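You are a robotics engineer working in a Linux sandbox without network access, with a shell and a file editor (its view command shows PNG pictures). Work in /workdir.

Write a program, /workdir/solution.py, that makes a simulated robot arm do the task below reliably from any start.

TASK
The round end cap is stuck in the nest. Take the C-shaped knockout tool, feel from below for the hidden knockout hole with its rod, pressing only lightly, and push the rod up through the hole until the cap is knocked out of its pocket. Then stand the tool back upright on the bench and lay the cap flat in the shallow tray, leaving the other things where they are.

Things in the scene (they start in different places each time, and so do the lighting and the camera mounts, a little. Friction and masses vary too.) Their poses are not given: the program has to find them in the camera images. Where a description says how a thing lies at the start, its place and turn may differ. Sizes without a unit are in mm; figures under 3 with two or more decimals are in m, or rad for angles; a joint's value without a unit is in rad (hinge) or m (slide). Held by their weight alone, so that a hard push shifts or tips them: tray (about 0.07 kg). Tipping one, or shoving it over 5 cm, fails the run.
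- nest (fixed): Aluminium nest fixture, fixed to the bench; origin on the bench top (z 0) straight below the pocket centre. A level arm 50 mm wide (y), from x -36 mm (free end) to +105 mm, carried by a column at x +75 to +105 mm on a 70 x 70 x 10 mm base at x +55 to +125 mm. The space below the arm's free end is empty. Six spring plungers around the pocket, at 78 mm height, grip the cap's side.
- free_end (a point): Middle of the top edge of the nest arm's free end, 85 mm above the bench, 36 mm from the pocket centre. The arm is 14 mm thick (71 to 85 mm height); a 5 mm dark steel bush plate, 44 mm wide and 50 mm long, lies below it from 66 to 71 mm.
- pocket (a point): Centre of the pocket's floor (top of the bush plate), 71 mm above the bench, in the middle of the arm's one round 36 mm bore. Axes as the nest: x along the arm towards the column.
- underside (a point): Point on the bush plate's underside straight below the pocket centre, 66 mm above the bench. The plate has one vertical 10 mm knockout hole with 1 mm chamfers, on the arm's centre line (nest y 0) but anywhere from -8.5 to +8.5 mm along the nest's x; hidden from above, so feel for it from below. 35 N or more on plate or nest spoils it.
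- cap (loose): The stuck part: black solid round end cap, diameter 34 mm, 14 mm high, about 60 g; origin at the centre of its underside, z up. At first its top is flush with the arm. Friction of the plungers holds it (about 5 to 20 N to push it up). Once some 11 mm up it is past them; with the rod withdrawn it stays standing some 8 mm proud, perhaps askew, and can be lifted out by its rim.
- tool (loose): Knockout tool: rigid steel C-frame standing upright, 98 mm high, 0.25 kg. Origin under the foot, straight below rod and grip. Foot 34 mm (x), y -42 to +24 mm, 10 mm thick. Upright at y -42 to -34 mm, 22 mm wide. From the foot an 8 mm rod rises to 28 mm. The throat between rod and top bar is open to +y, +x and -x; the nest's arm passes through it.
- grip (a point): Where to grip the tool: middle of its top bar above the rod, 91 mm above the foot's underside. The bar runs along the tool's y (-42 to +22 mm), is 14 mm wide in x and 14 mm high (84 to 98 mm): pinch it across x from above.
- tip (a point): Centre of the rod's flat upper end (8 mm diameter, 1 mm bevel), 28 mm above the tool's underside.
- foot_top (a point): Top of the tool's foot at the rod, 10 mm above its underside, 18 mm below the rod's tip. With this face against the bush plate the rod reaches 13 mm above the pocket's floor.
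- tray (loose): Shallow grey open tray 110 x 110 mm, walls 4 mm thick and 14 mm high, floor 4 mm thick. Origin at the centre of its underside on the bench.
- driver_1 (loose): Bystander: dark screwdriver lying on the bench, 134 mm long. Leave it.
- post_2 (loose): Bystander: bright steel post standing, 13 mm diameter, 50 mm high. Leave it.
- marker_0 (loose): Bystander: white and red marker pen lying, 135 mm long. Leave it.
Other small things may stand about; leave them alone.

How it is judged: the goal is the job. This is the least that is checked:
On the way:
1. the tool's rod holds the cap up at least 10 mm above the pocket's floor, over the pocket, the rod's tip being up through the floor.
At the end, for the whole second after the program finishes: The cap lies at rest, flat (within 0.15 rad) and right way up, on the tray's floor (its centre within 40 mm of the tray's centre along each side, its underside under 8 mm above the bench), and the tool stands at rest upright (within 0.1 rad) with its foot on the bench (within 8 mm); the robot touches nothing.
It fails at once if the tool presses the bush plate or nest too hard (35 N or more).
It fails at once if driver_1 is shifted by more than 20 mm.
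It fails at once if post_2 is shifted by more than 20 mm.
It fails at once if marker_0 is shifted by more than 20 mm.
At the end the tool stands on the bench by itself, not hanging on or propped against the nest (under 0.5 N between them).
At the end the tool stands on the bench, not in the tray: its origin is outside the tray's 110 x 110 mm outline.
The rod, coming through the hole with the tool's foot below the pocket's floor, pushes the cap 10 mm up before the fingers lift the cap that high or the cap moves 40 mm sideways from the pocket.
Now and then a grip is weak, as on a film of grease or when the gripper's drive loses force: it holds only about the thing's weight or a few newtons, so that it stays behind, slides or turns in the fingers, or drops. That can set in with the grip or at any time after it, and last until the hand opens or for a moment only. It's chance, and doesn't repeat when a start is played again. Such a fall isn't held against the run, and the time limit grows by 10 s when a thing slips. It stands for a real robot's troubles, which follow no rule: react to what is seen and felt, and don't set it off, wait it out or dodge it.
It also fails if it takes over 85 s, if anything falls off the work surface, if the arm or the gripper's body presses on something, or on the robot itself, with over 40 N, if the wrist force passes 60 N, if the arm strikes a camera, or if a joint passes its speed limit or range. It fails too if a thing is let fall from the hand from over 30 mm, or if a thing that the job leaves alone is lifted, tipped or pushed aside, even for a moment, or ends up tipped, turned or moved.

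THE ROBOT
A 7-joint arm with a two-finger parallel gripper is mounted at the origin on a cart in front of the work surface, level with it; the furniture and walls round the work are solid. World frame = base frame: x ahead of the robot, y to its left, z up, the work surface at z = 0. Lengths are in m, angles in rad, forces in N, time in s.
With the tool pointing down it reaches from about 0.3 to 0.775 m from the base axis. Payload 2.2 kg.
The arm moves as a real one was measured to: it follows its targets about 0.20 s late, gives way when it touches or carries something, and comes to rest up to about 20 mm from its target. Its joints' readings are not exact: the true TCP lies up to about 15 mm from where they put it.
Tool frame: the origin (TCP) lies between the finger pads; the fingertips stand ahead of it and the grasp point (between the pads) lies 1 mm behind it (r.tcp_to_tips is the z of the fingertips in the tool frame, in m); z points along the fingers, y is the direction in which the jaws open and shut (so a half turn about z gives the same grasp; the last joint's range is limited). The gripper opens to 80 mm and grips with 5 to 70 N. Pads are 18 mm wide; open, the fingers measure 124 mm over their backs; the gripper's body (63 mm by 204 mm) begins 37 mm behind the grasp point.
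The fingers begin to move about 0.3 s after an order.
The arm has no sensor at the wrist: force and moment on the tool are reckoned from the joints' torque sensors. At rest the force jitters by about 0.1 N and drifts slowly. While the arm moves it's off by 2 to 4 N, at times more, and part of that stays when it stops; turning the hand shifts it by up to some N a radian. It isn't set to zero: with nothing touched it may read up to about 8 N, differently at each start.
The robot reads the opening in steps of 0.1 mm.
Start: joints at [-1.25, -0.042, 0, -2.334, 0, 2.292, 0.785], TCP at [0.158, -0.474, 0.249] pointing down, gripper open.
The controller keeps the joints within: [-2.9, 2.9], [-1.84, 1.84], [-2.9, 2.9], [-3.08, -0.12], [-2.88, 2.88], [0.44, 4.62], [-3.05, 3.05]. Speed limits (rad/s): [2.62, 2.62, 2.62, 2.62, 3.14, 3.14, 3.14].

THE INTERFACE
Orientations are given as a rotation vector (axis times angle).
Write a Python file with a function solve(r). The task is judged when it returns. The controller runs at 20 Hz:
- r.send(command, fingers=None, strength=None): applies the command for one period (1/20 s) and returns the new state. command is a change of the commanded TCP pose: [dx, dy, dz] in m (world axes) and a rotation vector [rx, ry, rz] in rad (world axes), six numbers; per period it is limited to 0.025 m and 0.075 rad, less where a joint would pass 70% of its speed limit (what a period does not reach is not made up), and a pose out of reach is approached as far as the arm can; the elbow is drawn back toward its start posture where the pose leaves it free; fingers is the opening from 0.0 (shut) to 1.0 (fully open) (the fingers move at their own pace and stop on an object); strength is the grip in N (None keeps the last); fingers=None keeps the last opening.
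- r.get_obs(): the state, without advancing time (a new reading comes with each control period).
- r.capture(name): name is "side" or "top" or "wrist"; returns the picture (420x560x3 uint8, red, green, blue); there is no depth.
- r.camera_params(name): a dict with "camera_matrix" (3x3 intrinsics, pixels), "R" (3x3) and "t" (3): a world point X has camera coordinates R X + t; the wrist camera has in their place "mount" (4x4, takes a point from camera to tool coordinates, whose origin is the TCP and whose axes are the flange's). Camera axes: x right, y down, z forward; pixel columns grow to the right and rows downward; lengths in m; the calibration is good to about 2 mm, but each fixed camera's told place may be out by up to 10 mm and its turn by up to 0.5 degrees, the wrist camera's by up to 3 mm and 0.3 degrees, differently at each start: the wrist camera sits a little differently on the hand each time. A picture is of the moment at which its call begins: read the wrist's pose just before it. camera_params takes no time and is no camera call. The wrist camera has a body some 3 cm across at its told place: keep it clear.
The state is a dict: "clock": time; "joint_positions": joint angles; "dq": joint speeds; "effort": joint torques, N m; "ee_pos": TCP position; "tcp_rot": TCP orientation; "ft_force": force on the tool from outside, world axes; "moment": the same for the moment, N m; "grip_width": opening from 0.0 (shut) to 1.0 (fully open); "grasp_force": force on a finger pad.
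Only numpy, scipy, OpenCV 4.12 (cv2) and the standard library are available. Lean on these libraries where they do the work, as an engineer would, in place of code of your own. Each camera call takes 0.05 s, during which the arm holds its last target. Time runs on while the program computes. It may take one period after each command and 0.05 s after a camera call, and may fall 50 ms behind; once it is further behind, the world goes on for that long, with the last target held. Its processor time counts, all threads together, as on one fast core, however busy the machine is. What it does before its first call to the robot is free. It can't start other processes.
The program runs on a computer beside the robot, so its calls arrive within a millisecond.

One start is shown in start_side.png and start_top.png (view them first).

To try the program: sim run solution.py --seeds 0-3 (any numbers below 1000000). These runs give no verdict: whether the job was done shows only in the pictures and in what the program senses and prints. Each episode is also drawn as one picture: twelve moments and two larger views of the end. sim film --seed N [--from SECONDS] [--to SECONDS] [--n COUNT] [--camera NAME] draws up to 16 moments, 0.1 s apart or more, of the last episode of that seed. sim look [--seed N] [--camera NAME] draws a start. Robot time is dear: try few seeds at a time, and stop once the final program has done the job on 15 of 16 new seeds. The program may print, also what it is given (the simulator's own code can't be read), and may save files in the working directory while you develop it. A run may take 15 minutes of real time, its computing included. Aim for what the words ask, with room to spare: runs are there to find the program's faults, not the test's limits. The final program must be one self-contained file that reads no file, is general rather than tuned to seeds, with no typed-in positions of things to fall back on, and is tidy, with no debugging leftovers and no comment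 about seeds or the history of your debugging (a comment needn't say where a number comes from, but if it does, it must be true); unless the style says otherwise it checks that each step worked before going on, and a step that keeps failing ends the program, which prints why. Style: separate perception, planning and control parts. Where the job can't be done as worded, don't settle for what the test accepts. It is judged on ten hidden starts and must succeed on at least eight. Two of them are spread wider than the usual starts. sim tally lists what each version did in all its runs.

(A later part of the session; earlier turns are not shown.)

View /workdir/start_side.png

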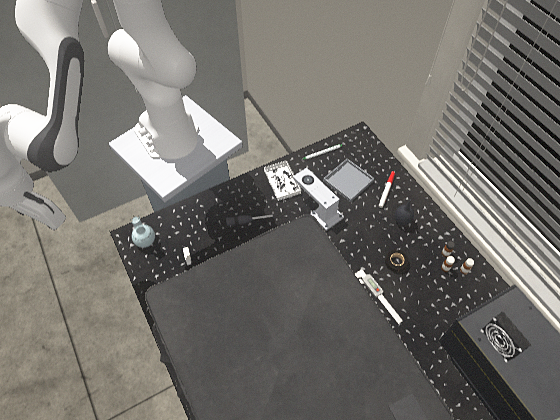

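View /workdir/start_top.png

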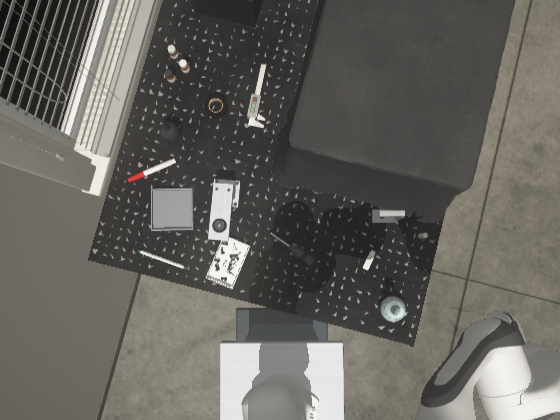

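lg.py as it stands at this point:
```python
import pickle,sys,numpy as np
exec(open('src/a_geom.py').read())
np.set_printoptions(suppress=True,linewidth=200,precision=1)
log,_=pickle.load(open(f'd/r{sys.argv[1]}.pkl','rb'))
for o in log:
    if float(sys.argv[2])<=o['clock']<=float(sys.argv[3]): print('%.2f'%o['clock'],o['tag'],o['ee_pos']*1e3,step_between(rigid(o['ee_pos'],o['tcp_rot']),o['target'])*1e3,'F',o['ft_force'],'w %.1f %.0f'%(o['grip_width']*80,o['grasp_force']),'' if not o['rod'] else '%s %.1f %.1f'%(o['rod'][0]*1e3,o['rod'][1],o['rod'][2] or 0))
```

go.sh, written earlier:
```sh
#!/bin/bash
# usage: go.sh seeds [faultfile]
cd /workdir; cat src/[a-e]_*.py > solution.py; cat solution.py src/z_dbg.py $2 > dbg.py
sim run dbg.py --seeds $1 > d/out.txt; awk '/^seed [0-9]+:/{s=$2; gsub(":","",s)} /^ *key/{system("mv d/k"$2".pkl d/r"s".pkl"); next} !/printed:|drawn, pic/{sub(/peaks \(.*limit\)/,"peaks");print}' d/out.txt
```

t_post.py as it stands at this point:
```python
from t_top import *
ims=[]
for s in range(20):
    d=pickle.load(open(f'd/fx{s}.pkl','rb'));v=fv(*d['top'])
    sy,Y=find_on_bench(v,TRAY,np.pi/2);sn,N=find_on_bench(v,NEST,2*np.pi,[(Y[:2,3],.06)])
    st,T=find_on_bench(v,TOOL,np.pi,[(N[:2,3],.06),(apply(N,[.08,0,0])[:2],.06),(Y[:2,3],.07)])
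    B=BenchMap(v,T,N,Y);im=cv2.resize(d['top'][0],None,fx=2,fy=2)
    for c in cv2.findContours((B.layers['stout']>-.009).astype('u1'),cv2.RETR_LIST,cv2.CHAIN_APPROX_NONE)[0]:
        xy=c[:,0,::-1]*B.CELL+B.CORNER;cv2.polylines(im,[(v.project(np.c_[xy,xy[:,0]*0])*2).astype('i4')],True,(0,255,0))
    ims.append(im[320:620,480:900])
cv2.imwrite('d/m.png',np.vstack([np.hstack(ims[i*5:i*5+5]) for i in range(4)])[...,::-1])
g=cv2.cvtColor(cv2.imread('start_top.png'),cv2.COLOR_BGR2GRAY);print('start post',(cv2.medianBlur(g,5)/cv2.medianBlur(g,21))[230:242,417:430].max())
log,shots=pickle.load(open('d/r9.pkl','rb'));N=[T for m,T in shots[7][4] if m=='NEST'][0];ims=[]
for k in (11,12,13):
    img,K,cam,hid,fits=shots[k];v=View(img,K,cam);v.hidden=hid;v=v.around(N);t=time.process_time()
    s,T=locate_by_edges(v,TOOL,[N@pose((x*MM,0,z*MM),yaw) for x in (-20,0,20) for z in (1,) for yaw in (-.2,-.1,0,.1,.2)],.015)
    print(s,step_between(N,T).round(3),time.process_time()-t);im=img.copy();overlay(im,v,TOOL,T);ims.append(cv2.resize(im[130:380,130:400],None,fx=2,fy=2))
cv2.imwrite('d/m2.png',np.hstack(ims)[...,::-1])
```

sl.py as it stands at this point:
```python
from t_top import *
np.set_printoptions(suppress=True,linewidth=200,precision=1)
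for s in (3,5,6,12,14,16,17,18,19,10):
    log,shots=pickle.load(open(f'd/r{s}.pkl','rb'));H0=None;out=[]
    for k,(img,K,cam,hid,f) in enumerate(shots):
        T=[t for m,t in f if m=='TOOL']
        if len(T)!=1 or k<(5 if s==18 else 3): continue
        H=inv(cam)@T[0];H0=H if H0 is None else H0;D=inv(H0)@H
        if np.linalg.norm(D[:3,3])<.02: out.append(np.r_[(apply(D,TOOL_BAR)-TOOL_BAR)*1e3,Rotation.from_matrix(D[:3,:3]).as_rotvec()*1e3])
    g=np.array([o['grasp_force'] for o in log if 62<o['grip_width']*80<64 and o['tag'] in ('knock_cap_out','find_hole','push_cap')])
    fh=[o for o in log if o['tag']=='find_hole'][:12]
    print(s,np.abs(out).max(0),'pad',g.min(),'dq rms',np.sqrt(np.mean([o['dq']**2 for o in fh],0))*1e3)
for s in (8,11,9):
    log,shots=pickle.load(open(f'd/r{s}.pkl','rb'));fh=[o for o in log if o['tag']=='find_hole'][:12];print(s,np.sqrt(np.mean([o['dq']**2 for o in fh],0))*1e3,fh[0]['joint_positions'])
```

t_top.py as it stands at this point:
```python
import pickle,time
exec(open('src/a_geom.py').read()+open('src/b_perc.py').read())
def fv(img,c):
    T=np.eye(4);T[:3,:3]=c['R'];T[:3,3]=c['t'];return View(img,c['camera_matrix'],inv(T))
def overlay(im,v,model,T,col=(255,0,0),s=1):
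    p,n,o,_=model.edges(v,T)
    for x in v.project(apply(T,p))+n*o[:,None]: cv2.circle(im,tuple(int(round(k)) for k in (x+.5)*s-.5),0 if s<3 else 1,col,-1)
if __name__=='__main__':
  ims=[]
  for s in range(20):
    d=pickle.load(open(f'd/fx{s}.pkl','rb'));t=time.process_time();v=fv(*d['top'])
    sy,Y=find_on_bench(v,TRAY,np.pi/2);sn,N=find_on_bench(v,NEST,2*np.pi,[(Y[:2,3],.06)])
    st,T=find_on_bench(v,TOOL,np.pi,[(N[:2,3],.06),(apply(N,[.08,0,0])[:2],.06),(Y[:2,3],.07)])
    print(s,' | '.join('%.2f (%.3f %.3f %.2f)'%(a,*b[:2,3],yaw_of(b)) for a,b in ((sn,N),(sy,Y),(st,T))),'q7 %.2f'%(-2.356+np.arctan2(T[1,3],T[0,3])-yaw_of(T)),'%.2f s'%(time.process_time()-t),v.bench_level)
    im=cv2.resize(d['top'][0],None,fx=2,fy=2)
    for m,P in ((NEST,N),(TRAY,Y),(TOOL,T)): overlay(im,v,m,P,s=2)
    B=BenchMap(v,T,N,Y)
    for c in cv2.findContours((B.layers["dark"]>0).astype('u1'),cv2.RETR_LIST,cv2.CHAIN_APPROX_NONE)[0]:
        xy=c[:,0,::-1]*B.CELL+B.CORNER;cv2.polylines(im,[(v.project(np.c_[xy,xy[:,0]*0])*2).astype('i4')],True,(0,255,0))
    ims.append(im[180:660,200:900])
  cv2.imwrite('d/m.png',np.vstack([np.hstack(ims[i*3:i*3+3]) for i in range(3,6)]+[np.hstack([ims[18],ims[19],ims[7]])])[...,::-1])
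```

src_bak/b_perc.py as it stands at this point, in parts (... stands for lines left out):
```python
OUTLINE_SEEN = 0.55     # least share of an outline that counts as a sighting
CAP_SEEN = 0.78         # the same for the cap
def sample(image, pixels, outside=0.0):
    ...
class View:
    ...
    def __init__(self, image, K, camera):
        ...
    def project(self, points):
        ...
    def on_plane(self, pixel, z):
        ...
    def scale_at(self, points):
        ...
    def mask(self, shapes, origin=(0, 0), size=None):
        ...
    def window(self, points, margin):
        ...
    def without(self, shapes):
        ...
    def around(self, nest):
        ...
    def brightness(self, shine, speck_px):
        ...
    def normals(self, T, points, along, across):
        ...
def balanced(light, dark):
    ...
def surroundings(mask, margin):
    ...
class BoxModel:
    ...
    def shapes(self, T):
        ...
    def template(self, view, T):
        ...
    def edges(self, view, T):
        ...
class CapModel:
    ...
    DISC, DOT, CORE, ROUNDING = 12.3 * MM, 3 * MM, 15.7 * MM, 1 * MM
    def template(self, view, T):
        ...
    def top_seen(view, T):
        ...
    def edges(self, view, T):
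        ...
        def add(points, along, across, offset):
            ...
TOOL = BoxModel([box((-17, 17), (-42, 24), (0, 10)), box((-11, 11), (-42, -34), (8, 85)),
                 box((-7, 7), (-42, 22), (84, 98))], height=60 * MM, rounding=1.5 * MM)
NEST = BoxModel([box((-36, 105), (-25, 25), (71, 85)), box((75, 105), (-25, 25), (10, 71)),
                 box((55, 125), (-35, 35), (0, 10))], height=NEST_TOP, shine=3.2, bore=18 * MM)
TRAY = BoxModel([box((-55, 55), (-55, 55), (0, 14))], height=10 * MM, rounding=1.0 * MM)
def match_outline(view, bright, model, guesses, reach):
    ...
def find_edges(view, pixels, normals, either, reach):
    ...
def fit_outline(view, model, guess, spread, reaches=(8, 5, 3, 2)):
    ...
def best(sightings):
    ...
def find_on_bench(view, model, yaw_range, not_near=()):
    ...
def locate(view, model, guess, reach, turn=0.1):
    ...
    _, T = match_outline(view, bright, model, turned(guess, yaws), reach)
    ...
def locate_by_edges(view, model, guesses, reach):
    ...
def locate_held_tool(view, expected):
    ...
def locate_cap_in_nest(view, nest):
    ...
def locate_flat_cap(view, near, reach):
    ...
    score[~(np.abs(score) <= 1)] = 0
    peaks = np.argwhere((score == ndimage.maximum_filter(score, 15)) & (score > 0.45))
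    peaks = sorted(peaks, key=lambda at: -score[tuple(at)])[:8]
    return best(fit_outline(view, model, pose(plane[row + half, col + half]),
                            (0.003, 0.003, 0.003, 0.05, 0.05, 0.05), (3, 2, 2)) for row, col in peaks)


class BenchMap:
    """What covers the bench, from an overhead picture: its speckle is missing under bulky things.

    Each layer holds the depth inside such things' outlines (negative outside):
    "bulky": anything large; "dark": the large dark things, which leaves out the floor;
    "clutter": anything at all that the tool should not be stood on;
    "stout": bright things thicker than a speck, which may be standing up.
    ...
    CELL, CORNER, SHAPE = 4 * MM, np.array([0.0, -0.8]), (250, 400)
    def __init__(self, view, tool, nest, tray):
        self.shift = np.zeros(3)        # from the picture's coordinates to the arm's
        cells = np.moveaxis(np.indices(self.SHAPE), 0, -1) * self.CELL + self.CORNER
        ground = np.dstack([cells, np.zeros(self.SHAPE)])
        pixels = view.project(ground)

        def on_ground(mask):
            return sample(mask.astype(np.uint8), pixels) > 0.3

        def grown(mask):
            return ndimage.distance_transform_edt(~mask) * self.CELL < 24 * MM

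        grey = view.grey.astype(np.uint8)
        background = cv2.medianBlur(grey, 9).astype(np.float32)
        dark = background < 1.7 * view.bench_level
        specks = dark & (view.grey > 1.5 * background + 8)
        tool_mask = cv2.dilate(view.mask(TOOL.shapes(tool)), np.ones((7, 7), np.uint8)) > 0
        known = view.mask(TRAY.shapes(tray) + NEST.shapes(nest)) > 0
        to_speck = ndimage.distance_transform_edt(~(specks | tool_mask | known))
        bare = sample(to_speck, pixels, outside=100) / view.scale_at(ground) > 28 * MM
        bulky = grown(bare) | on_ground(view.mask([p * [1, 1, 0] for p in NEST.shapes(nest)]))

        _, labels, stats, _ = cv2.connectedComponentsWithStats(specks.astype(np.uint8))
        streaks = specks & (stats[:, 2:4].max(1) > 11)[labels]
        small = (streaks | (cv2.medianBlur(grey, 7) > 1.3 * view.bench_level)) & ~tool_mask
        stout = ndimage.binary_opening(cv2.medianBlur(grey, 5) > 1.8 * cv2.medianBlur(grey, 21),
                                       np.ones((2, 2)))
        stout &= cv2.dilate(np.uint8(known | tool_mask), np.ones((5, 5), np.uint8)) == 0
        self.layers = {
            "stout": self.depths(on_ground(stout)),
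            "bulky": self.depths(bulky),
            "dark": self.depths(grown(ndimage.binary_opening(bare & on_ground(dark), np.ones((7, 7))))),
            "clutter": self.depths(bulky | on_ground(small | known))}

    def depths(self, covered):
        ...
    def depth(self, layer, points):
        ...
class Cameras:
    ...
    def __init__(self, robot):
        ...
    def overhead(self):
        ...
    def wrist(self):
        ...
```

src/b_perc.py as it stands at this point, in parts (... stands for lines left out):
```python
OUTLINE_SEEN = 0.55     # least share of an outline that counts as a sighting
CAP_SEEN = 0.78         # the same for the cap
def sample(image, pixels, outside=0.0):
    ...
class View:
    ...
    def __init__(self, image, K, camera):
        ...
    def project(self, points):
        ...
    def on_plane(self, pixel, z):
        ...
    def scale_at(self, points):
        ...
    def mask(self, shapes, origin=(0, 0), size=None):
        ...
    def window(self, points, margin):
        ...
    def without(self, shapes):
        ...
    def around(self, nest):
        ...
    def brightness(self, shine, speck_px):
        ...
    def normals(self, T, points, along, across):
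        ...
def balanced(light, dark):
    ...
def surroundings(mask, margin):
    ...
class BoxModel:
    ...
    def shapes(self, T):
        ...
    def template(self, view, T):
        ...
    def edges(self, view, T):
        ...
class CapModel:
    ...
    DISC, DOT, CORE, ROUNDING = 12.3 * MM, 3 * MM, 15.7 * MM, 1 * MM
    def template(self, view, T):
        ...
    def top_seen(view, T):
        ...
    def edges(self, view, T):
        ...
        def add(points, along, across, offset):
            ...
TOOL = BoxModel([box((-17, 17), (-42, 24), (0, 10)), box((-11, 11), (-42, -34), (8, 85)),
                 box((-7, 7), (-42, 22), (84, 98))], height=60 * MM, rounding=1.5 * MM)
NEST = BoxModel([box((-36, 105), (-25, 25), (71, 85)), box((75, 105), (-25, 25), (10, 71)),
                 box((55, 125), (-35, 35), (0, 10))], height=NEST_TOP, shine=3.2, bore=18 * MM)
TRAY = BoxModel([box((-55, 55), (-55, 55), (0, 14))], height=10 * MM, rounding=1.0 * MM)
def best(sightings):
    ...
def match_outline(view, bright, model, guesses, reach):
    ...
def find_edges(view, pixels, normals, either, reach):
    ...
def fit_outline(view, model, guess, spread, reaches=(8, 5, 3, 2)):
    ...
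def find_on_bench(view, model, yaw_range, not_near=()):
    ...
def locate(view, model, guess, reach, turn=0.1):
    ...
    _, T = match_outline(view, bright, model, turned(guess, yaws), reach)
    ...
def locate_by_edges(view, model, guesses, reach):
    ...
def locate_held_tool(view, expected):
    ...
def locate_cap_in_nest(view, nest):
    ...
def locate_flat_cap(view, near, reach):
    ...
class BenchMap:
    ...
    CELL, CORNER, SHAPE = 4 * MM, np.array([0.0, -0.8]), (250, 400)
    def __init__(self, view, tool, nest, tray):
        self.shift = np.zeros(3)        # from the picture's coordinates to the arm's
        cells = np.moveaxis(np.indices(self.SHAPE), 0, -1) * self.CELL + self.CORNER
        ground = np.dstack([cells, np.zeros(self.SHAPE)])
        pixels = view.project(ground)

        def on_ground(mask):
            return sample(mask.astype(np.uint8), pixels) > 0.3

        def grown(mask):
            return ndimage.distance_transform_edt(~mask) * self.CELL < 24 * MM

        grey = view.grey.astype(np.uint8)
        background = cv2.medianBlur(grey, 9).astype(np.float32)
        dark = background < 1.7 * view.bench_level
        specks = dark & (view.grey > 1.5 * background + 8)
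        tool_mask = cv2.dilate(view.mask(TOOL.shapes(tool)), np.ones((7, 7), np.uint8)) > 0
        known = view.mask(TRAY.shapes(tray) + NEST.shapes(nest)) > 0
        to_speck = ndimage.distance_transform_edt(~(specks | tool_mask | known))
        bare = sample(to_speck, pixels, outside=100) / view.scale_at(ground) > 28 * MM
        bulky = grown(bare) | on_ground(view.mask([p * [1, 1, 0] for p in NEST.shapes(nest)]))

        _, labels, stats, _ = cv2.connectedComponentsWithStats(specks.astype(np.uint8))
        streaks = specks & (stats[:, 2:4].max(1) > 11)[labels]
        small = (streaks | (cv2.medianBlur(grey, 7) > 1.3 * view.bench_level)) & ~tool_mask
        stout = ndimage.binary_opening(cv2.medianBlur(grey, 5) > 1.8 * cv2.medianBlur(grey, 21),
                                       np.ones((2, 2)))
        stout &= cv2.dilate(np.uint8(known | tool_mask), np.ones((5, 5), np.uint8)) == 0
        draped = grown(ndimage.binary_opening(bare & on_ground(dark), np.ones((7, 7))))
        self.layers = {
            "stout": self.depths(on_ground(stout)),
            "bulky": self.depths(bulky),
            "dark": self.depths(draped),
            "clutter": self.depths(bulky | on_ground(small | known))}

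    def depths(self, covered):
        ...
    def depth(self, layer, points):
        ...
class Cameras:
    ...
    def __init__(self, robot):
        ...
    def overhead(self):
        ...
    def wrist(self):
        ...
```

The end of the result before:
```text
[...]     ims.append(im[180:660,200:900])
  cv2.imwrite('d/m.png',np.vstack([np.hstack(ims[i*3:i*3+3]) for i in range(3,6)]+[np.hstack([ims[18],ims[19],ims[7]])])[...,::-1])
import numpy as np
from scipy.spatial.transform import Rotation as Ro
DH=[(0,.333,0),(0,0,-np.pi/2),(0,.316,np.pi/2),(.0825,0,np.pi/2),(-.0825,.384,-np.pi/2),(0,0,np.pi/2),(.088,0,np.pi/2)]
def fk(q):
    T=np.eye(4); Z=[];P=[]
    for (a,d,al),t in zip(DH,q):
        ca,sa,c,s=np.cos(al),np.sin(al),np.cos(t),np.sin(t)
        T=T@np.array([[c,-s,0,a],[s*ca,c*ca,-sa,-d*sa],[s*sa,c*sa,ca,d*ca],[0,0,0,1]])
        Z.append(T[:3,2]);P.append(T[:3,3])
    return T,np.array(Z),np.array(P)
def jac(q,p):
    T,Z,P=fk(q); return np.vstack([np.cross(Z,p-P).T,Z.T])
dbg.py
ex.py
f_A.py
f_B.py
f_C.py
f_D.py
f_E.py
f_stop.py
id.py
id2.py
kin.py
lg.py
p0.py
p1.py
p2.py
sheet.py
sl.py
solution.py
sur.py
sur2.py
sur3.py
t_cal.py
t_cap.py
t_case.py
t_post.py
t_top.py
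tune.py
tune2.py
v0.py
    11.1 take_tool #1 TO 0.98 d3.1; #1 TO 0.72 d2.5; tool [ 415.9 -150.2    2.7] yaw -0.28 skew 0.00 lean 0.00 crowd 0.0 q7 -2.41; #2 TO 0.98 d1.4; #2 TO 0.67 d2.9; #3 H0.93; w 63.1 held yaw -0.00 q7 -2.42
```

```bash
cd /workdir; cat t_case.py; cat p0.py; python3 t_case.py 2>&1 | tail -30; python3 t_top.py
```

View /workdir/start_side.png

```text
from t_top import *
exec(open('src/c_plan.py').read())
d=pickle.load(open('d/fx0.pkl','rb'));v=fv(*d['top'])
sy,Y=find_on_bench(v,TRAY,np.pi/2);sn,N=find_on_bench(v,NEST,2*np.pi,[(Y[:2,3],.06)]);T=pose((.467,-.137,0),.18)
B=BenchMap(v,T,N,Y);B.shift=np.array([.004,-.007,0])
l,s,c=pickle.load(open('d/e2.pkl','rb'))
for k in (1,3):
    o=s[k][1];h=rigid(o['ee_pos'],o['tcp_rot']);print(B.depth('dark',apply(h,BODY)).max())
cv2.imwrite('d/m.png',np.vstack([(B.layers[k][::-1,::-1]>0).astype('u1')*255 for k in B.layers]))
import numpy as np, cv2, pickle, glob
def solve(r):
    d={n:(r.capture(n), r.camera_params(n)) for n in ('top','side')}
    k=int(abs(d['top'][1]['t'][0])*1e9)%1000000
    pickle.dump(d,open(f'd/fix_{k}.pkl','wb')); print(k)
0.04868163287715138
0.04189874761476239
0 1.19 (0.521 0.167 -0.30) | 1.30 (0.460 0.320 0.21) | 1.24 (0.467 -0.137 0.18) q7 -2.83 0.41 s 53.0
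1 1.15 (0.490 0.096 0.27) | 1.29 (0.557 0.340 1.35) | 1.19 (0.492 -0.125 0.18) q7 -2.78 0.31 s 54.0
2 1.20 (0.527 0.167 -0.24) | 1.36 (0.588 0.335 0.28) | 1.31 (0.483 -0.157 3.05) q7 -5.72 0.31 s 52.0
3 1.14 (0.506 0.054 0.05) | 1.35 (0.559 0.349 1.44) | 1.26 (0.497 -0.165 -0.08) q7 -2.60 0.31 s 58.0
4 1.21 (0.510 0.166 -0.26) | 1.34 (0.497 0.299 0.28) | 1.26 (0.447 -0.103 2.85) q7 -5.43 0.32 s 54.0
5 1.18 (0.457 0.095 -0.13) | 1.35 (0.488 0.397 -0.07) | 1.25 (0.454 -0.103 0.08) q7 -2.66 0.31 s 58.0
6 1.16 (0.469 0.058 -0.07) | 1.35 (0.487 0.329 1.30) | 1.29 (0.327 -0.339 2.65) q7 -5.81 0.31 s 59.0
7 1.14 (0.524 0.140 -0.16) | 1.23 (0.521 0.234 0.31) | 1.24 (0.495 -0.236 2.97) q7 -5.77 0.31 s 56.0
8 1.14 (0.475 0.129 0.17) | 1.41 (0.499 0.326 1.42) | 1.24 (0.446 -0.225 2.76) q7 -5.58 0.31 s 57.0
9 1.08 (0.514 0.108 0.16) | 1.37 (0.527 0.279 1.45) | 1.28 (0.420 -0.285 2.65) q7 -5.60 0.31 s 52.0
10 1.14 (0.453 0.116 -0.21) | 1.33 (0.485 0.349 1.36) | 1.23 (0.473 -0.055 -0.02) q7 -2.45 0.31 s 62.0
11 1.08 (0.472 0.064 -0.28) | 1.37 (0.548 0.219 0.10) | 1.27 (0.454 -0.167 -0.05) q7 -2.66 0.32 s 51.0
12 1.16 (0.567 0.200 -0.19) | 1.29 (0.490 0.290 -0.02) | 1.24 (0.495 -0.239 -0.04) q7 -2.77 0.31 s 55.0
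13 1.14 (0.470 0.154 -0.14) | 1.34 (0.540 0.388 0.01) | 1.28 (0.467 -0.214 -0.25) q7 -2.54 0.31 s 62.0
14 1.18 (0.541 0.075 0.22) | 1.35 (0.560 0.351 1.42) | 1.30 (0.485 -0.036 0.60) q7 -3.03 0.31 s 51.0
15 1.22 (0.513 0.257 -0.27) | 1.33 (0.476 0.378 -0.06) | 1.26 (0.439 -0.098 3.11) q7 -5.69 0.32 s 66.0
16 1.18 (0.551 0.157 -0.09) | 1.36 (0.537 0.327 0.10) | 1.28 (0.410 -0.320 -0.49) q7 -2.53 0.31 s 55.0
17 1.08 (0.537 0.054 -0.08) | 1.32 (0.530 0.367 0.04) | 1.19 (0.382 -0.151 2.82) q7 -5.55 0.32 s 58.0
18 1.18 (0.533 0.145 -0.25) | 1.35 (0.589 0.311 0.14) | 1.18 (0.352 -0.289 0.23) q7 -3.27 0.31 s 55.0
19 1.20 (0.574 0.153 -0.25) | 1.35 (0.492 0.370 -0.03) | 1.23 (0.513 -0.155 -2.97) q7 0.32 0.31 s 61.0
```

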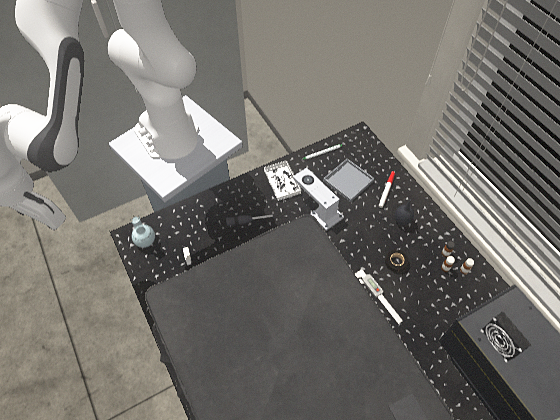

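```bash
cd /workdir; cat > f_two.py <<'E'

Job.TRIES=2
E
sim run p0.py --seeds 112 | grep -A1 printed; mv d/fix_*.pkl d/fx112.pkl; ./go.sh 112 f_two.py; python3 lg.py 112 8.6 17 | awk 'NR%3==0'
```

```text
  printed:
    590371
seed 112: ran (19.9 s, 0.35 s of it while the program computed)
  peaks: {'wrist_N': 24.61, 'joint_speed': 0.4}
    5.2 measure_nest #0 NE 0.97 d16.7
    13.3 turn_tool #1 TO 0.93 d8.9; #1 TO 0.57 d9.3; #2 TO 0.83 d1.5; #2 TO 0.73 d2.2
    13.3 take_tool 
    13.3 knock_cap_out 
    13.3 s: knock_cap_out failed: the hand cannot get to the tool
    14.6 recover 
    17.9 turn_tool #3 TO 0.93 d1.7; #3 TO 0.56 d5.2
    17.9 take_tool 
    17.9 knock_cap_out 
    17.9 s: knock_cap_out failed: the hand met something in its way
    18.6 recover 
    18.6 s: giving up, knock_cap_out failed 2 times
1 run
8.75 turn_tool [ 465.1 -247.3  170.9] [-0.4 -0.4  1.2 -4.  -0.2 -7. ] F [ 3.2 -2.1 -2.9] w 80.0 0 
8.90 turn_tool [ 464.7 -248.7  171.1] [  1.2   0.3   0.8  -2.3  -1.8 -43.2] F [ 2.7 -2.6 -2.9] w 80.0 0 
9.05 turn_tool [ 468.  -248.   172.1] [  0.9  -2.2  -0.5  -3.3  -0.4 -86.9] F [ 3.5 -2.  -3.9] w 80.0 0 
9.20 turn_tool [ 471.2 -249.7  172. ] [   1.2   -2.7   -0.8   -3.8    0.  -114.6] F [ 2.2 -1.5 -3.3] w 80.0 0 
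9.35 turn_tool [ 474.6 -251.6  170.8] [   1.5   -2.9   -0.1   -4.7   -0.2 -127.5] F [ 1.4 -3.  -2.5] w 80.0 0 
9.50 turn_tool [ 478.  -254.4  170.1] [  1.   -1.9   0.3  -5.1   1.  -99.6] F [ 2.9 -1.8 -3.4] w 80.0 0 
9.65 turn_tool [ 473.8 -253.2  166.4] [  6.5  -3.8   3.8 -10.3 -10.1 -85.3] F [-12.7   5.5   0.3] w 80.0 0 
9.80 turn_tool [ 471.7 -252.1  164.6] [  8.7  -5.    5.6 -13.  -13.9 -55.2] F [-17.    7.9   1.2] w 80.0 0 
9.95 turn_tool [ 470.9 -251.4  164.5] [  9.4  -5.7   1.4 -10.3 -16.4 -40.5] F [-18.8   8.5   2.2] w 80.0 0 
10.10 turn_tool [ 470.8 -251.3  162.6] [  9.6  -5.8 -14.9 -11.2 -11.7 -34.5] F [-15.8   6.8   3.8] w 80.0 0 
10.25 turn_tool [ 469.9 -254.5  147.1] [ 10.4  -2.6 -18.3  -7.   -5.  -23. ] F [-14.6   4.2   2.5] w 80.0 0 
10.40 turn_tool [ 469.1 -256.   126. ] [ 11.3  -1.1  -2.7  -4.4 -10.8 -18.1] F [-12.7   1.8  -0.4] w 80.0 0 
10.55 turn_tool [ 468.7 -254.8  120.6] [ 11.7  -2.3   2.6  -6.9 -15.7 -12.1] F [-8.9  1.4 -5.5] w 80.0 0 
10.70 turn_tool [ 468.8 -254.8  120.4] [ 11.5  -2.3   2.8  -7.8 -14.9 -12.3] F [-13.1   2.6  -2. ] w 80.0 0 
10.85 turn_tool [ 468.9 -254.8  120.4] [ 11.5  -2.3   2.9  -8.  -14.5 -12.4] F [-14.4   3.2  -1.4] w 80.0 0 
11.00 turn_tool [ 468.9 -255.1  120.4] [ 11.5  -2.    2.8  -6.  -14.7 -14.3] F [-15.    4.1  -0.4] w 80.0 0 
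11.15 turn_tool [ 468.9 -255.1  120.3] [ 11.4  -2.    2.9  -6.6 -14.3 -14.6] F [-15.5   4.7   1.1] w 80.0 0 
11.30 turn_tool [ 469.  -255.5  120.4] [ 11.3  -1.6   2.9  -4.6 -14.1 -16.7] F [-15.6   5.5   1.4] w 80.0 0 
11.45 turn_tool [ 469.1 -255.4  120.3] [ 11.3  -1.7   3.   -5.3 -13.7 -16.8] F [-17.7   4.9   2.2] w 80.0 0 
11.65 turn_tool [ 469.1 -255.6  120.3] [ 11.7  -1.3   0.3  -4.2 -13.7 -17.1] F [-19.9   6.    2.8] w 80.0 0 
11.80 turn_tool [ 469.4 -255.5  119.8] [ 12.2  -1.1  -6.4  -4.6  -9.3 -16.3] F [-19.5   4.6   4.7] w 80.0 0 
11.95 turn_tool [ 469.6 -255.4  116.4] [ 12.   -1.2 -10.5  -3.6  -5.2 -15.1] F [-18.2   3.7   5.1] w 80.0 0 
12.10 turn_tool [ 469.6 -255.1  107. ] [ 12.   -1.5  -8.4  -2.7  -5.3 -12. ] F [-15.9   3.6   3.6] w 80.0 0 
12.25 turn_tool [ 469.6 -254.5   97.1] [12.1 -2.1 -1.2 -2.2 -5.5 -8.1] F [-13.5   2.5   1.4] w 80.0 0 
12.40 turn_tool [ 469.5 -254.4   95.2] [12.2 -2.2  0.7 -3.1 -8.3 -8.3] F [-15.4   2.8  -0.5] w 80.0 0 
12.55 turn_tool [ 469.5 -254.4   95.1] [12.2 -2.1  0.8 -3.1 -8.4 -8.7] F [-15.9   3.1  -0. ] w 80.0 0 
12.70 turn_tool [ 469.5 -254.5   95.1] [12.2 -2.   0.8 -2.5 -8.7 -9.5] F [-17.1   2.8   1.9] w 80.0 0 
12.85 turn_tool [ 469.5 -254.6   95.1] [12.2 -2.   0.8 -3.  -8.5 -9.5] F [-16.4   3.7   0.8] w 80.0 0 
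13.00 turn_tool [ 469.5 -254.7   95.1] [ 12.2  -1.9   0.7  -2.2  -8.8 -10.2] F [-18.    3.8   2.7] w 80.0 0 
13.15 turn_tool [ 469.6 -254.6   95.1] [12.1 -2.   0.8 -3.2 -8.3 -9.6] F [-18.2   3.3   1.5] w 80.0 0 
13.30 turn_tool [ 469.5 -254.8   95.1] [ 12.1  -1.8   0.7  -2.1  -8.9 -10.6] F [-18.3   3.8   2.9] w 80.0 0 
13.45 recover [ 469.5 -254.5   94.6] [ 0.  -0.2  0.5 -1.3 -4.5 -7.7] F [-5.8  2.  -2.6] w 80.0 0 
13.60 recover [ 469.6 -254.7   93.7] [-0.1 -0.1  1.5  5.   6.3  3.1] F [-3.2  0.9 -4.3] w 80.0 0 
13.75 recover [ 469.5 -254.6   93.7] [ 0.1 -0.1  1.4  2.4  5.1  2.9] F [-3.3  0.3 -4.2] w 80.0 0 
13.90 recover [ 469.5 -254.7   93.8] [ 0.1 -0.1  2.8  2.5  4.3  2.9] F [-4.   0.6 -3.7] w 80.0 0 
14.05 recover [ 469.1 -254.8   95.8] [ 0.4  0.1 14.6  0.3  1.2  4.3] F [-2.3 -1.7 -5.7] w 80.0 0 
14.20 recover [ 468.6 -254.8  111.7] [ 0.9  0.1 20.9 -0.6 -4.4  4.7] F [-3.2  0.  -5.9] w 80.0 0 
14.35 recover [ 468.3 -255.7  136.7] [ 1.3  0.9 16.  -0.7 -3.5  4.1] F [-5.5 -0.1 -5.8] w 80.0 0 
14.50 recover [ 468.5 -255.6  155.7] [1.  0.9 4.2 1.4 1.4 2.9] F [-5.   0.1 -4.9] w 80.0 0 
14.65 take_tool [ 468.6 -255.7  158.3] [0.  1.4 1.7 1.9 2.8 6.2] F [-7.3  1.1 -2.5] w 80.0 0 
14.80 take_tool [ 468.8 -255.8  158.8] [-11.1   7.4   1.8   3.9   6.3  37.7] F [ 3.6 -2.6 -3.7] w 80.0 0 
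14.95 take_tool [ 460.8 -249.5  160.3] [-27.4  14.2   1.9   6.1  13.9  74.1] F [ 5.1 -3.5 -3.8] w 80.0 0 
15.10 take_tool [ 435.7 -236.   161.7] [-20.4  10.3   2.7   1.9   7.4 105.3] F [ 3.2 -2.6 -4.5] w 80.0 0 
15.25 take_tool [ 420.8 -228.8  168.3] [ -9.1   4.7  -1.3   5.4  12.7 125.1] F [ 2.1 -2.8 -2.1] w 80.0 0 
15.40 take_tool [ 421.1 -228.5  172.6] [  2.6  -2.3  -3.1   9.1  15.3 119.9] F [ 2.3 -2.7 -3.4] w 80.0 0 
15.55 take_tool [ 435.1 -236.2  175.6] [10.6 -6.8 -4.4 11.8 15.  91.4] F [ 1.9 -1.4 -3.7] w 80.0 0 
15.70 take_tool [ 454.4 -248.   176.5] [ 2.2 -1.1 -4.7 12.7 12.8 50.5] F [ 4.1 -1.4 -2.1] w 80.0 0 
15.85 take_tool [ 460.  -251.6  171.5] [-2.4  2.   0.3  9.2  6.1 23.6] F [ 3.4 -2.2 -3.8] w 80.0 0 
16.00 take_tool [ 461.  -250.8  172.3] [-3.3  1.2 -0.4  8.7  6.1 16.7] F [ 3.  -2.4 -2.8] w 80.0 0 
16.15 take_tool [ 461.7 -251.4  173.5] [-4.1  1.8 -1.7  9.5  7.8  7.6] F [ 3.1 -3.  -3. ] w 80.0 0 
16.30 take_tool [ 461.  -251.7  173.3] [-3.3  2.  -1.4  8.1  5.5  8.7] F [ 3.6 -2.8 -2.8] w 80.0 0 
16.45 take_tool [ 461.3 -251.   173.3] [-3.6  1.4 -1.4  7.4  5.6  6.4] F [ 3.1 -2.9 -2.8] w 80.0 0 
16.60 take_tool [ 460.8 -251.4  173.2] [-3.1  1.8 -1.3  6.9  4.7  6.7] F [ 3.5 -3.5 -2.5] w 80.0 0 
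16.75 take_tool [ 460.8 -251.2  173.1] [-3.2  1.6 -1.3  6.4  4.5  5.7] F [ 3.1 -3.4 -2.5] w 80.0 0 
16.95 turn_tool [ 460.7 -250.9  173.1] [-3.1  1.3 -1.2  5.6  3.8  4. ] F [ 3.4 -3.3 -1.9] w 80.0 0
```

```bash
cd /workdir; cat > t_face.py <<'E'
from t_top import *
exec(open('src/c_plan.py').read())
np.set_printoptions(suppress=True,linewidth=200,precision=1)
hands=[]
l,s,c=pickle.load(open('d/e2.pkl','rb'))
for k in (1,3): o=s[k][1];hands.append(rigid(o['ee_pos'],o['tcp_rot']))
log,shots=pickle.load(open('d/r112.pkl','rb'))
for t in (9.6,10.9,12.6):
    o=min(log,key=lambda o:abs(o['clock']-t));hands.append(rigid(o['ee_pos'],o['tcp_rot']))
for a in (-.2,-.25,-.3):
  n=np.array([np.cos(a),np.sin(a),0]);print(a,np.array([(apply(h,BODY)@n).max() for h in hands])*1e3)
print([ (h[:3,3]*1e3,round(yaw_of(h),2)) for h in hands])
def scene(s):
    d=pickle.load(open(f'd/fx{s}.pkl','rb'));v=fv(*d['top'])
    sy,Y=find_on_bench(v,TRAY,np.pi/2);sn,N=find_on_bench(v,NEST,2*np.pi,[(Y[:2,3],.06)])
    st,T=find_on_bench(v,TOOL,np.pi,[(N[:2,3],.06),(apply(N,[.08,0,0])[:2],.06),(Y[:2,3],.07)])
    B=BenchMap(v,T,N,Y);shots=pickle.load(open(f'd/r{s}.pkl','rb'))[1]
    N2=shots[0][4][0][1];B.shift=(N2-N)[:3,3];T2=shots[1][4][0][1]
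    if T2[0,0]<0: T2=shots[1][4][1][1]
    return B,N2,T2
out={}
for s in list(range(1,20))+[112]:
    B,N,T=out[s]=scene(s);a=-.25;n=np.array([np.cos(a),np.sin(a),0]);t=np.array([-n[1],n[0],0])
    D=(apply(hands[3],BODY)@n).max()
    print(s,'depth on face',B.depth('dark',D*n+np.arange(-.2,.16,.04)[:,None]*t)*1e3,'tool dist %.0f along %.0f yaw %.2f'%((D-apply(T,TOOL_BAR)@n)*1e3,apply(T,TOOL_BAR)@t*1e3,yaw_of(T)))
pickle.dump({k:(v[0].layers,v[0].shift,v[1],v[2]) for k,v in out.items()},open('d/scenes.pkl','wb'))
cv2.imwrite('d/m.png',np.vstack([np.hstack([(out[s][0].layers[k][220:50:-1,320:80:-1]>0).astype('u1')*255 for k in B.layers]) for s in (112,3,18)]))
E
python3 t_face.py
```

View /workdir/d/m.png

```text
-0.2 [609.8 600.1 608.7 607.8 608.2]
-0.25 [608.9 605.9 613.  612.7 613.1]
-0.3 [606.6 610.3 615.8 616.1 616.5]
[(array([499.2, -78.8,  99.9]), np.float64(1.47)), (array([ 462.7, -209.4,  159.3]), np.float64(1.48)), (array([ 475. , -253.7,  167.6]), np.float64(2.17)), (array([ 468.9, -254.7,  120.3]), np.float64(2.07)), (array([ 469.5, -254.4,   95.1]), np.float64(2.07))]
1 depth on face [53.7 50.5 47.5 35.3 35.1 45.8 49.7 48.2 54.8] tool dist 84 along -27 yaw 0.16
2 depth on face [51.8 52.4 45.7 45.4 46.5 43.9 49.4 47.9 52.4] tool dist 107 along -34 yaw -0.08
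3 depth on face [52.2 52.  49.1 43.4 49.3 47.3 51.8 50.3 51.2] tool dist 87 along -45 yaw -0.10
4 depth on face [55.6 58.1 51.3 48.4 48.4 49.7 52.9 53.5 53.7] tool dist 139 along 10 yaw -0.25
5 depth on face [54.  58.5 54.7 54.  51.3 51.9 54.7 55.3 57.9] tool dist 139 along -2 yaw 0.05
6 depth on face [52.1 54.7 47.6 44.9 45.9 46.6 51.5 51.7 48.8] tool dist 211 along -241 yaw -0.47
7 depth on face [48.9 30.  32.2 32.2 41.7 43.7 51.1 50.7 54.3] tool dist 75 along -107 yaw -0.18
8 depth on face [54.3 56.6 48.1 49.3 48.4 49.  50.2 51.1 52.3] tool dist 119 along -103 yaw -0.40
9 depth on face [51.9 56.2 50.8 47.9 50.1 49.4 52.3 51.6 56.6] tool dist 139 along -176 yaw -0.52
10 depth on face [53.1 52.8 50.5 46.3 47.4 48.3 50.5 51.3 54.8] tool dist 129 along 43 yaw -0.04
11 depth on face [52.7 51.7 50.1 46.1 47.4 48.4 50.2 51.  28.6] tool dist 111 along -61 yaw -0.07
12 depth on face [25.9 20.  29.9 39.8 48.2 47.9 52.7 51.1 52.3] tool dist 66 along -133 yaw -0.06
13 depth on face [55.9 56.1 51.5 47.8 46.1 46.6 51.7 52.  56. ] tool dist 110 along -114 yaw -0.24
14 depth on face [50.  49.7 47.4 44.4 44.8 47.5 50.7 51.5 56.5] tool dist 116 along 66 yaw 0.59
15 depth on face [47.2 50.5 48.7 45.3 44.3 48.7 51.3 50.8 52.2] tool dist 158 along 7 yaw -0.00
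16 depth on face [45.7 50.9 45.7 44.2 46.3 47.2 49.4 48.9 54.7] tool dist 131 along -216 yaw -0.50
17 depth on face [56.2 56.5 52.1 51.1 50.3 54.8 54.7 54.3 28.8] tool dist 190 along -54 yaw -0.30
18 depth on face [52.4 52.2 48.  47.1 43.5 46.7 49.6 50.2 56. ] tool dist 193 along -219 yaw 0.21
19 depth on face [52.6 50.3 46.4 27.1 33.9 45.8 50.  50.8 54.8] tool dist 80 along -38 yaw 0.17
112 depth on face [36.  20.2 29.7 43.5 44.4 47.3 50.6 49.3 55. ] tool dist 84 along -130 yaw 0.49
```

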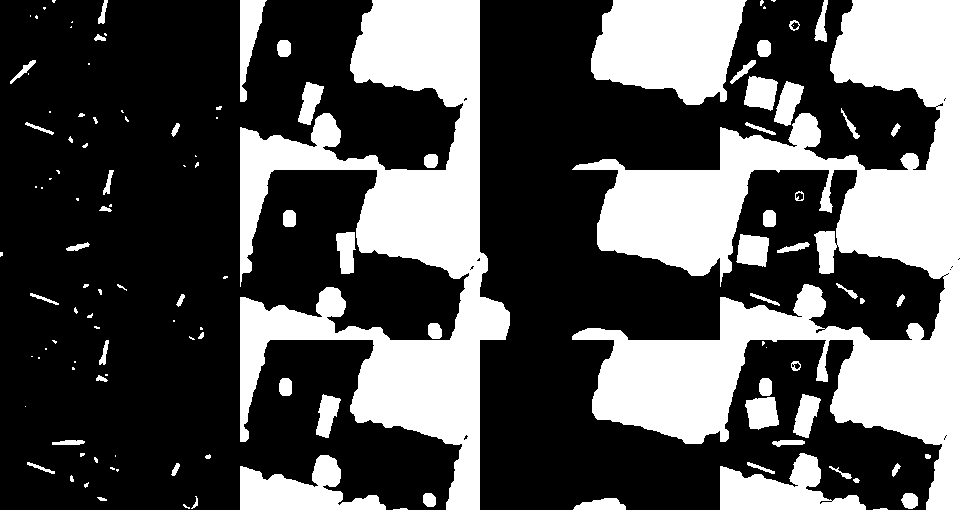

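```bash
cd /workdir; cp -r src src_v26; python3 - <<'E'
def sub(f,pairs):
    s=open(f).read()
    for a,b in pairs:
        assert s.count(a)==1,(f,a,s.count(a))
        s=s.replace(a,b)
    open(f,'w').write(s)
sub('src/b_perc.py',[
("""        def grown(mask):
            return ndimage.distance_transform_edt(~mask) * self.CELL < 24 * MM
""","""        def grown(mask, radius=24 * MM):
            return ndimage.distance_transform_edt(~mask) * self.CELL < radius
"""),
("""        self.layers = {
""","""        draped = ~grown(~grown(draped, 0.12), 0.12)     # fills in what the tool hides
        self.layers = {
"""),
])
E
python3 t_face.py | tail -20
```

View /workdir/d/m.png

```text
1 depth on face [62.5 54.1 48.6 39.3 39.1 49.  54.8 53.3 54.8] tool dist 84 along -27 yaw 0.16
2 depth on face [57.2 52.4 48.1 46.5 46.5 44.2 50.7 51.6 52.4] tool dist 107 along -34 yaw -0.08
3 depth on face [54.1 52.  49.6 45.3 49.3 48.6 53.2 55.5 51.2] tool dist 87 along -45 yaw -0.10
4 depth on face [62.6 59.5 53.9 51.1 50.6 49.7 56.5 55.9 53.7] tool dist 139 along 10 yaw -0.25
5 depth on face [54.  58.5 55.7 55.3 53.8 52.5 58.3 57.8 57.9] tool dist 139 along -2 yaw 0.05
6 depth on face [57.5 55.3 49.4 44.9 48.6 46.6 52.9 55.2 50.6] tool dist 211 along -241 yaw -0.47
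7 depth on face [52.6 38.5 32.2 32.2 41.7 44.2 51.1 55.9 55. ] tool dist 75 along -107 yaw -0.18
8 depth on face [58.5 56.6 50.2 49.3 49.5 49.  53.9 53.8 52.3] tool dist 119 along -103 yaw -0.40
9 depth on face [51.9 56.2 50.8 47.9 51.5 49.7 55.9 54.4 56.6] tool dist 139 along -176 yaw -0.52
10 depth on face [56.6 53.7 52.2 49.  48.5 48.3 54.2 53.9 54.8] tool dist 129 along 43 yaw -0.04
11 depth on face [54.7 51.7 50.2 47.2 48.2 48.4 53.9 53.7 39.8] tool dist 111 along -61 yaw -0.07
12 depth on face [45.7 32.1 30.  39.8 48.2 48.4 54.1 56.3 52.3] tool dist 66 along -133 yaw -0.06
13 depth on face [59.5 56.1 51.8 48.9 49.9 47.3 53.1 56.4 56. ] tool dist 110 along -114 yaw -0.24
14 depth on face [53.7 49.7 48.  45.2 46.3 47.5 53.  55.2 56.5] tool dist 116 along 66 yaw 0.59
15 depth on face [54.4 51.5 48.7 46.  47.  48.7 53.6 53.5 52.2] tool dist 158 along 7 yaw -0.00
16 depth on face [45.7 52.3 48.  45.1 46.3 47.2 53.1 51.5 54.7] tool dist 131 along -216 yaw -0.50
17 depth on face [59.7 56.5 54.8 52.1 52.8 54.8 57.3 56.8 28.8] tool dist 190 along -54 yaw -0.30
18 depth on face [55.8 52.2 49.6 47.1 47.2 46.7 53.  52.5 56. ] tool dist 193 along -219 yaw 0.21
19 depth on face [54.4 50.3 47.5 38.2 37.9 47.8 52.3 53.4 54.8] tool dist 80 along -38 yaw 0.17
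112 depth on face [46.6 34.1 33.6 43.5 47.  47.3 54.  53.5 56.9] tool dist 84 along -130 yaw 0.49
```

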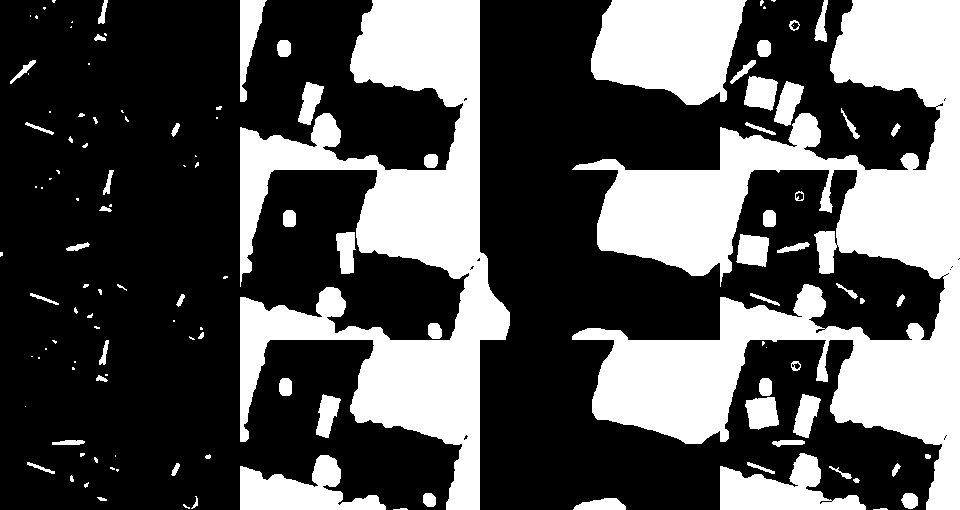

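```bash
cd /workdir; cp src_v26/b_perc.py src/b_perc.py; python3 - <<'E'
def sub(f,pairs):
    s=open(f).read()
    for a,b in pairs:
        assert s.count(a)==1,(f,a,s.count(a))
        s=s.replace(a,b)
    open(f,'w').write(s)
sub('src/b_perc.py',[
("""        draped = grown(ndimage.binary_opening(bare & on_ground(dark), np.ones((7, 7))))
""","""        draped = ndimage.binary_opening(bare & on_ground(dark), np.ones((7, 7))).astype(np.uint8)
        for outline in cv2.findContours(draped, cv2.RETR_EXTERNAL, cv2.CHAIN_APPROX_SIMPLE)[0]:
            cv2.fillConvexPoly(draped, cv2.convexHull(outline), 1)      # also what the tool hides
"""),
("self.depths(draped)","self.depths(grown(draped > 0))"),
])
E
python3 t_face.py | tail -20
```

View /workdir/d/m.png

```text
1 depth on face [77.1 75.5 73.9 72.2 70.6 69.  67.3 65.5 54.9] tool dist 84 along -27 yaw 0.16
2 depth on face [72.9 71.2 69.6 66.8 65.1 63.6 62.  60.5 53.1] tool dist 107 along -34 yaw -0.08
3 depth on face [72.9 71.2 71.1 69.5 69.  68.1 67.2 66.7 51.2] tool dist 87 along -45 yaw -0.10
4 depth on face [79.8 78.1 76.4 73.7 72.1 70.6 69.1 67.5 53.7] tool dist 139 along 10 yaw -0.25
5 depth on face [56.3 60.1 61.9 61.7 63.  63.8 64.4 65.5 58. ] tool dist 139 along -2 yaw 0.05
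6 depth on face [72.5 70.9 69.3 67.8 66.3 64.6 64.1 62.4 52.5] tool dist 211 along -241 yaw -0.47
7 depth on face [69.5 67.9 67.7 66.1 65.6 64.6 63.8 63.3 55.3] tool dist 75 along -107 yaw -0.18
8 depth on face [73.8 73.3 71.6 70.2 68.8 68.2 66.6 65.  52.3] tool dist 119 along -103 yaw -0.40
9 depth on face [61.8 62.3 62.2 62.5 62.7 62.8 63.3 63.2 56.8] tool dist 139 along -176 yaw -0.52
10 depth on face [73.9 72.2 71.5 69.7 68.8 67.1 65.5 64.8 54.8] tool dist 129 along 43 yaw -0.04
11 depth on face [69.8 67.  65.3 63.7 60.9 59.2 57.6 54.8 42. ] tool dist 111 along -61 yaw -0.07
12 depth on face [77.5 75.8 74.1 71.4 69.8 68.2 66.7 65.1 52.3] tool dist 66 along -133 yaw -0.06
13 depth on face [76.5 74.8 73.1 70.4 68.8 67.3 65.7 64.1 57.3] tool dist 110 along -114 yaw -0.24
14 depth on face [72.8 72.2 70.5 69.4 67.7 67.2 65.6 64.1 57.6] tool dist 116 along 66 yaw 0.59
15 depth on face [56.2 57.6 57.5 58.6 59.2 60.3 60.2 61.5 52.3] tool dist 158 along 7 yaw -0.00
16 depth on face [50.5 54.7 54.7 56.  57.3 58.4 59.3 59.7 54.7] tool dist 131 along -216 yaw -0.50
17 depth on face [75.7 74.  72.4 70.7 67.9 66.3 64.7 63.2 28.8] tool dist 190 along -54 yaw -0.30
18 depth on face [66.6 65.9 65.3 64.3 63.6 63.4 63.  62.5 56.9] tool dist 193 along -219 yaw 0.21
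19 depth on face [69.6 69.4 67.9 67.3 66.7 65.5 63.9 63.4 54.8] tool dist 80 along -38 yaw 0.17
112 depth on face [70.7 69.7 69.1 67.5 67.3 65.6 65.3 64.2 61. ] tool dist 84 along -130 yaw 0.49
```

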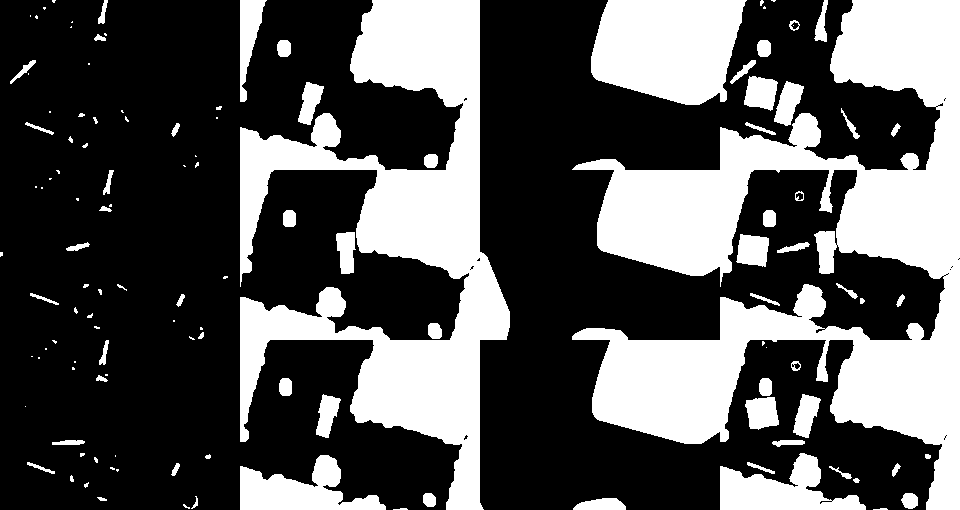

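```bash
cd /workdir; cp src_v26/b_perc.py src/b_perc.py; python3 - <<'E'
def sub(f,pairs):
    s=open(f).read()
    for a,b in pairs:
        assert s.count(a)==1,(f,a,s.count(a))
        s=s.replace(a,b)
    open(f,'w').write(s)
sub('src/b_perc.py',[
("""        draped = grown(ndimage.binary_opening(bare & on_ground(dark), np.ones((7, 7))))
""","""        draped = ndimage.binary_opening(bare & on_ground(dark), np.ones((7, 7)))
        near_tool = np.linalg.norm(cells - tool[:2, 3], axis=-1) < 0.14
        draped = grown(draped | convex_hulls(draped & near_tool))   # with the part the tool hides
"""),
("class BenchMap:",'''def convex_hulls(mask):
    canvas = mask.astype(np.uint8)
    for outline in cv2.findContours(canvas, cv2.RETR_EXTERNAL, cv2.CHAIN_APPROX_SIMPLE)[0]:
        cv2.fillConvexPoly(canvas, cv2.convexHull(outline), 1)
    return canvas > 0


class BenchMap:'''),
])
E
python3 t_face.py | tail -20
```

```text
1 depth on face [53.7 50.5 52.6 53.9 55.2 56.4 57.3 58.4 54.8] tool dist 84 along -27 yaw 0.16
2 depth on face [51.8 52.4 53.2 53.2 53.8 53.6 54.1 47.9 52.4] tool dist 107 along -34 yaw -0.08
3 depth on face [52.2 52.  55.8 56.1 56.3 56.4 56.9 55.5 51.2] tool dist 87 along -45 yaw -0.10
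4 depth on face [55.6 58.1 51.3 48.4 53.3 56.6 57.6 55.2 53.7] tool dist 139 along 10 yaw -0.25
5 depth on face [54.  58.5 54.7 54.  57.4 59.3 59.4 56.9 57.9] tool dist 139 along -2 yaw 0.05
6 depth on face [52.1 54.7 47.6 44.9 45.9 46.6 51.5 51.7 48.8] tool dist 211 along -241 yaw -0.47
7 depth on face [67.1 64.1 61.2 57.3 54.4 51.5 51.1 50.7 54.3] tool dist 75 along -107 yaw -0.18
8 depth on face [57.3 58.6 56.8 53.8 50.9 49.  50.2 51.1 52.3] tool dist 119 along -103 yaw -0.40
9 depth on face [59.  58.4 54.1 47.9 50.1 49.4 52.3 51.6 56.6] tool dist 139 along -176 yaw -0.52
10 depth on face [53.1 52.8 50.5 46.3 47.4 52.3 56.6 59.8 54.8] tool dist 129 along 43 yaw -0.04
11 depth on face [52.7 51.7 54.  53.8 55.2 55.4 55.4 51.  28.6] tool dist 111 along -61 yaw -0.07
12 depth on face [75.  70.8 66.5 61.6 57.1 53.1 52.7 51.1 52.3] tool dist 66 along -133 yaw -0.06
13 depth on face [60.  58.4 57.  55.4 53.8 52.1 51.7 52.  56. ] tool dist 110 along -114 yaw -0.24
14 depth on face [50.  49.7 47.4 44.4 44.8 50.8 55.5 58.9 57.6] tool dist 116 along 66 yaw 0.59
15 depth on face [47.2 50.5 48.7 45.3 44.3 52.6 55.5 50.8 52.2] tool dist 158 along 7 yaw -0.00
16 depth on face [50.5 54.7 49.3 44.2 46.3 47.2 49.4 48.9 54.7] tool dist 131 along -216 yaw -0.50
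17 depth on face [56.2 56.5 52.1 51.1 50.3 54.8 54.7 54.3 28.8] tool dist 190 along -54 yaw -0.30
18 depth on face [52.4 52.2 48.  47.1 43.5 46.7 49.6 50.2 56. ] tool dist 193 along -219 yaw 0.21
19 depth on face [52.6 52.3 53.8 53.6 54.1 54.  55.1 52.3 54.8] tool dist 80 along -38 yaw 0.17
112 depth on face [68.5 64.5 61.6 58.6 54.7 51.8 50.6 49.3 55. ] tool dist 84 along -130 yaw 0.49
```

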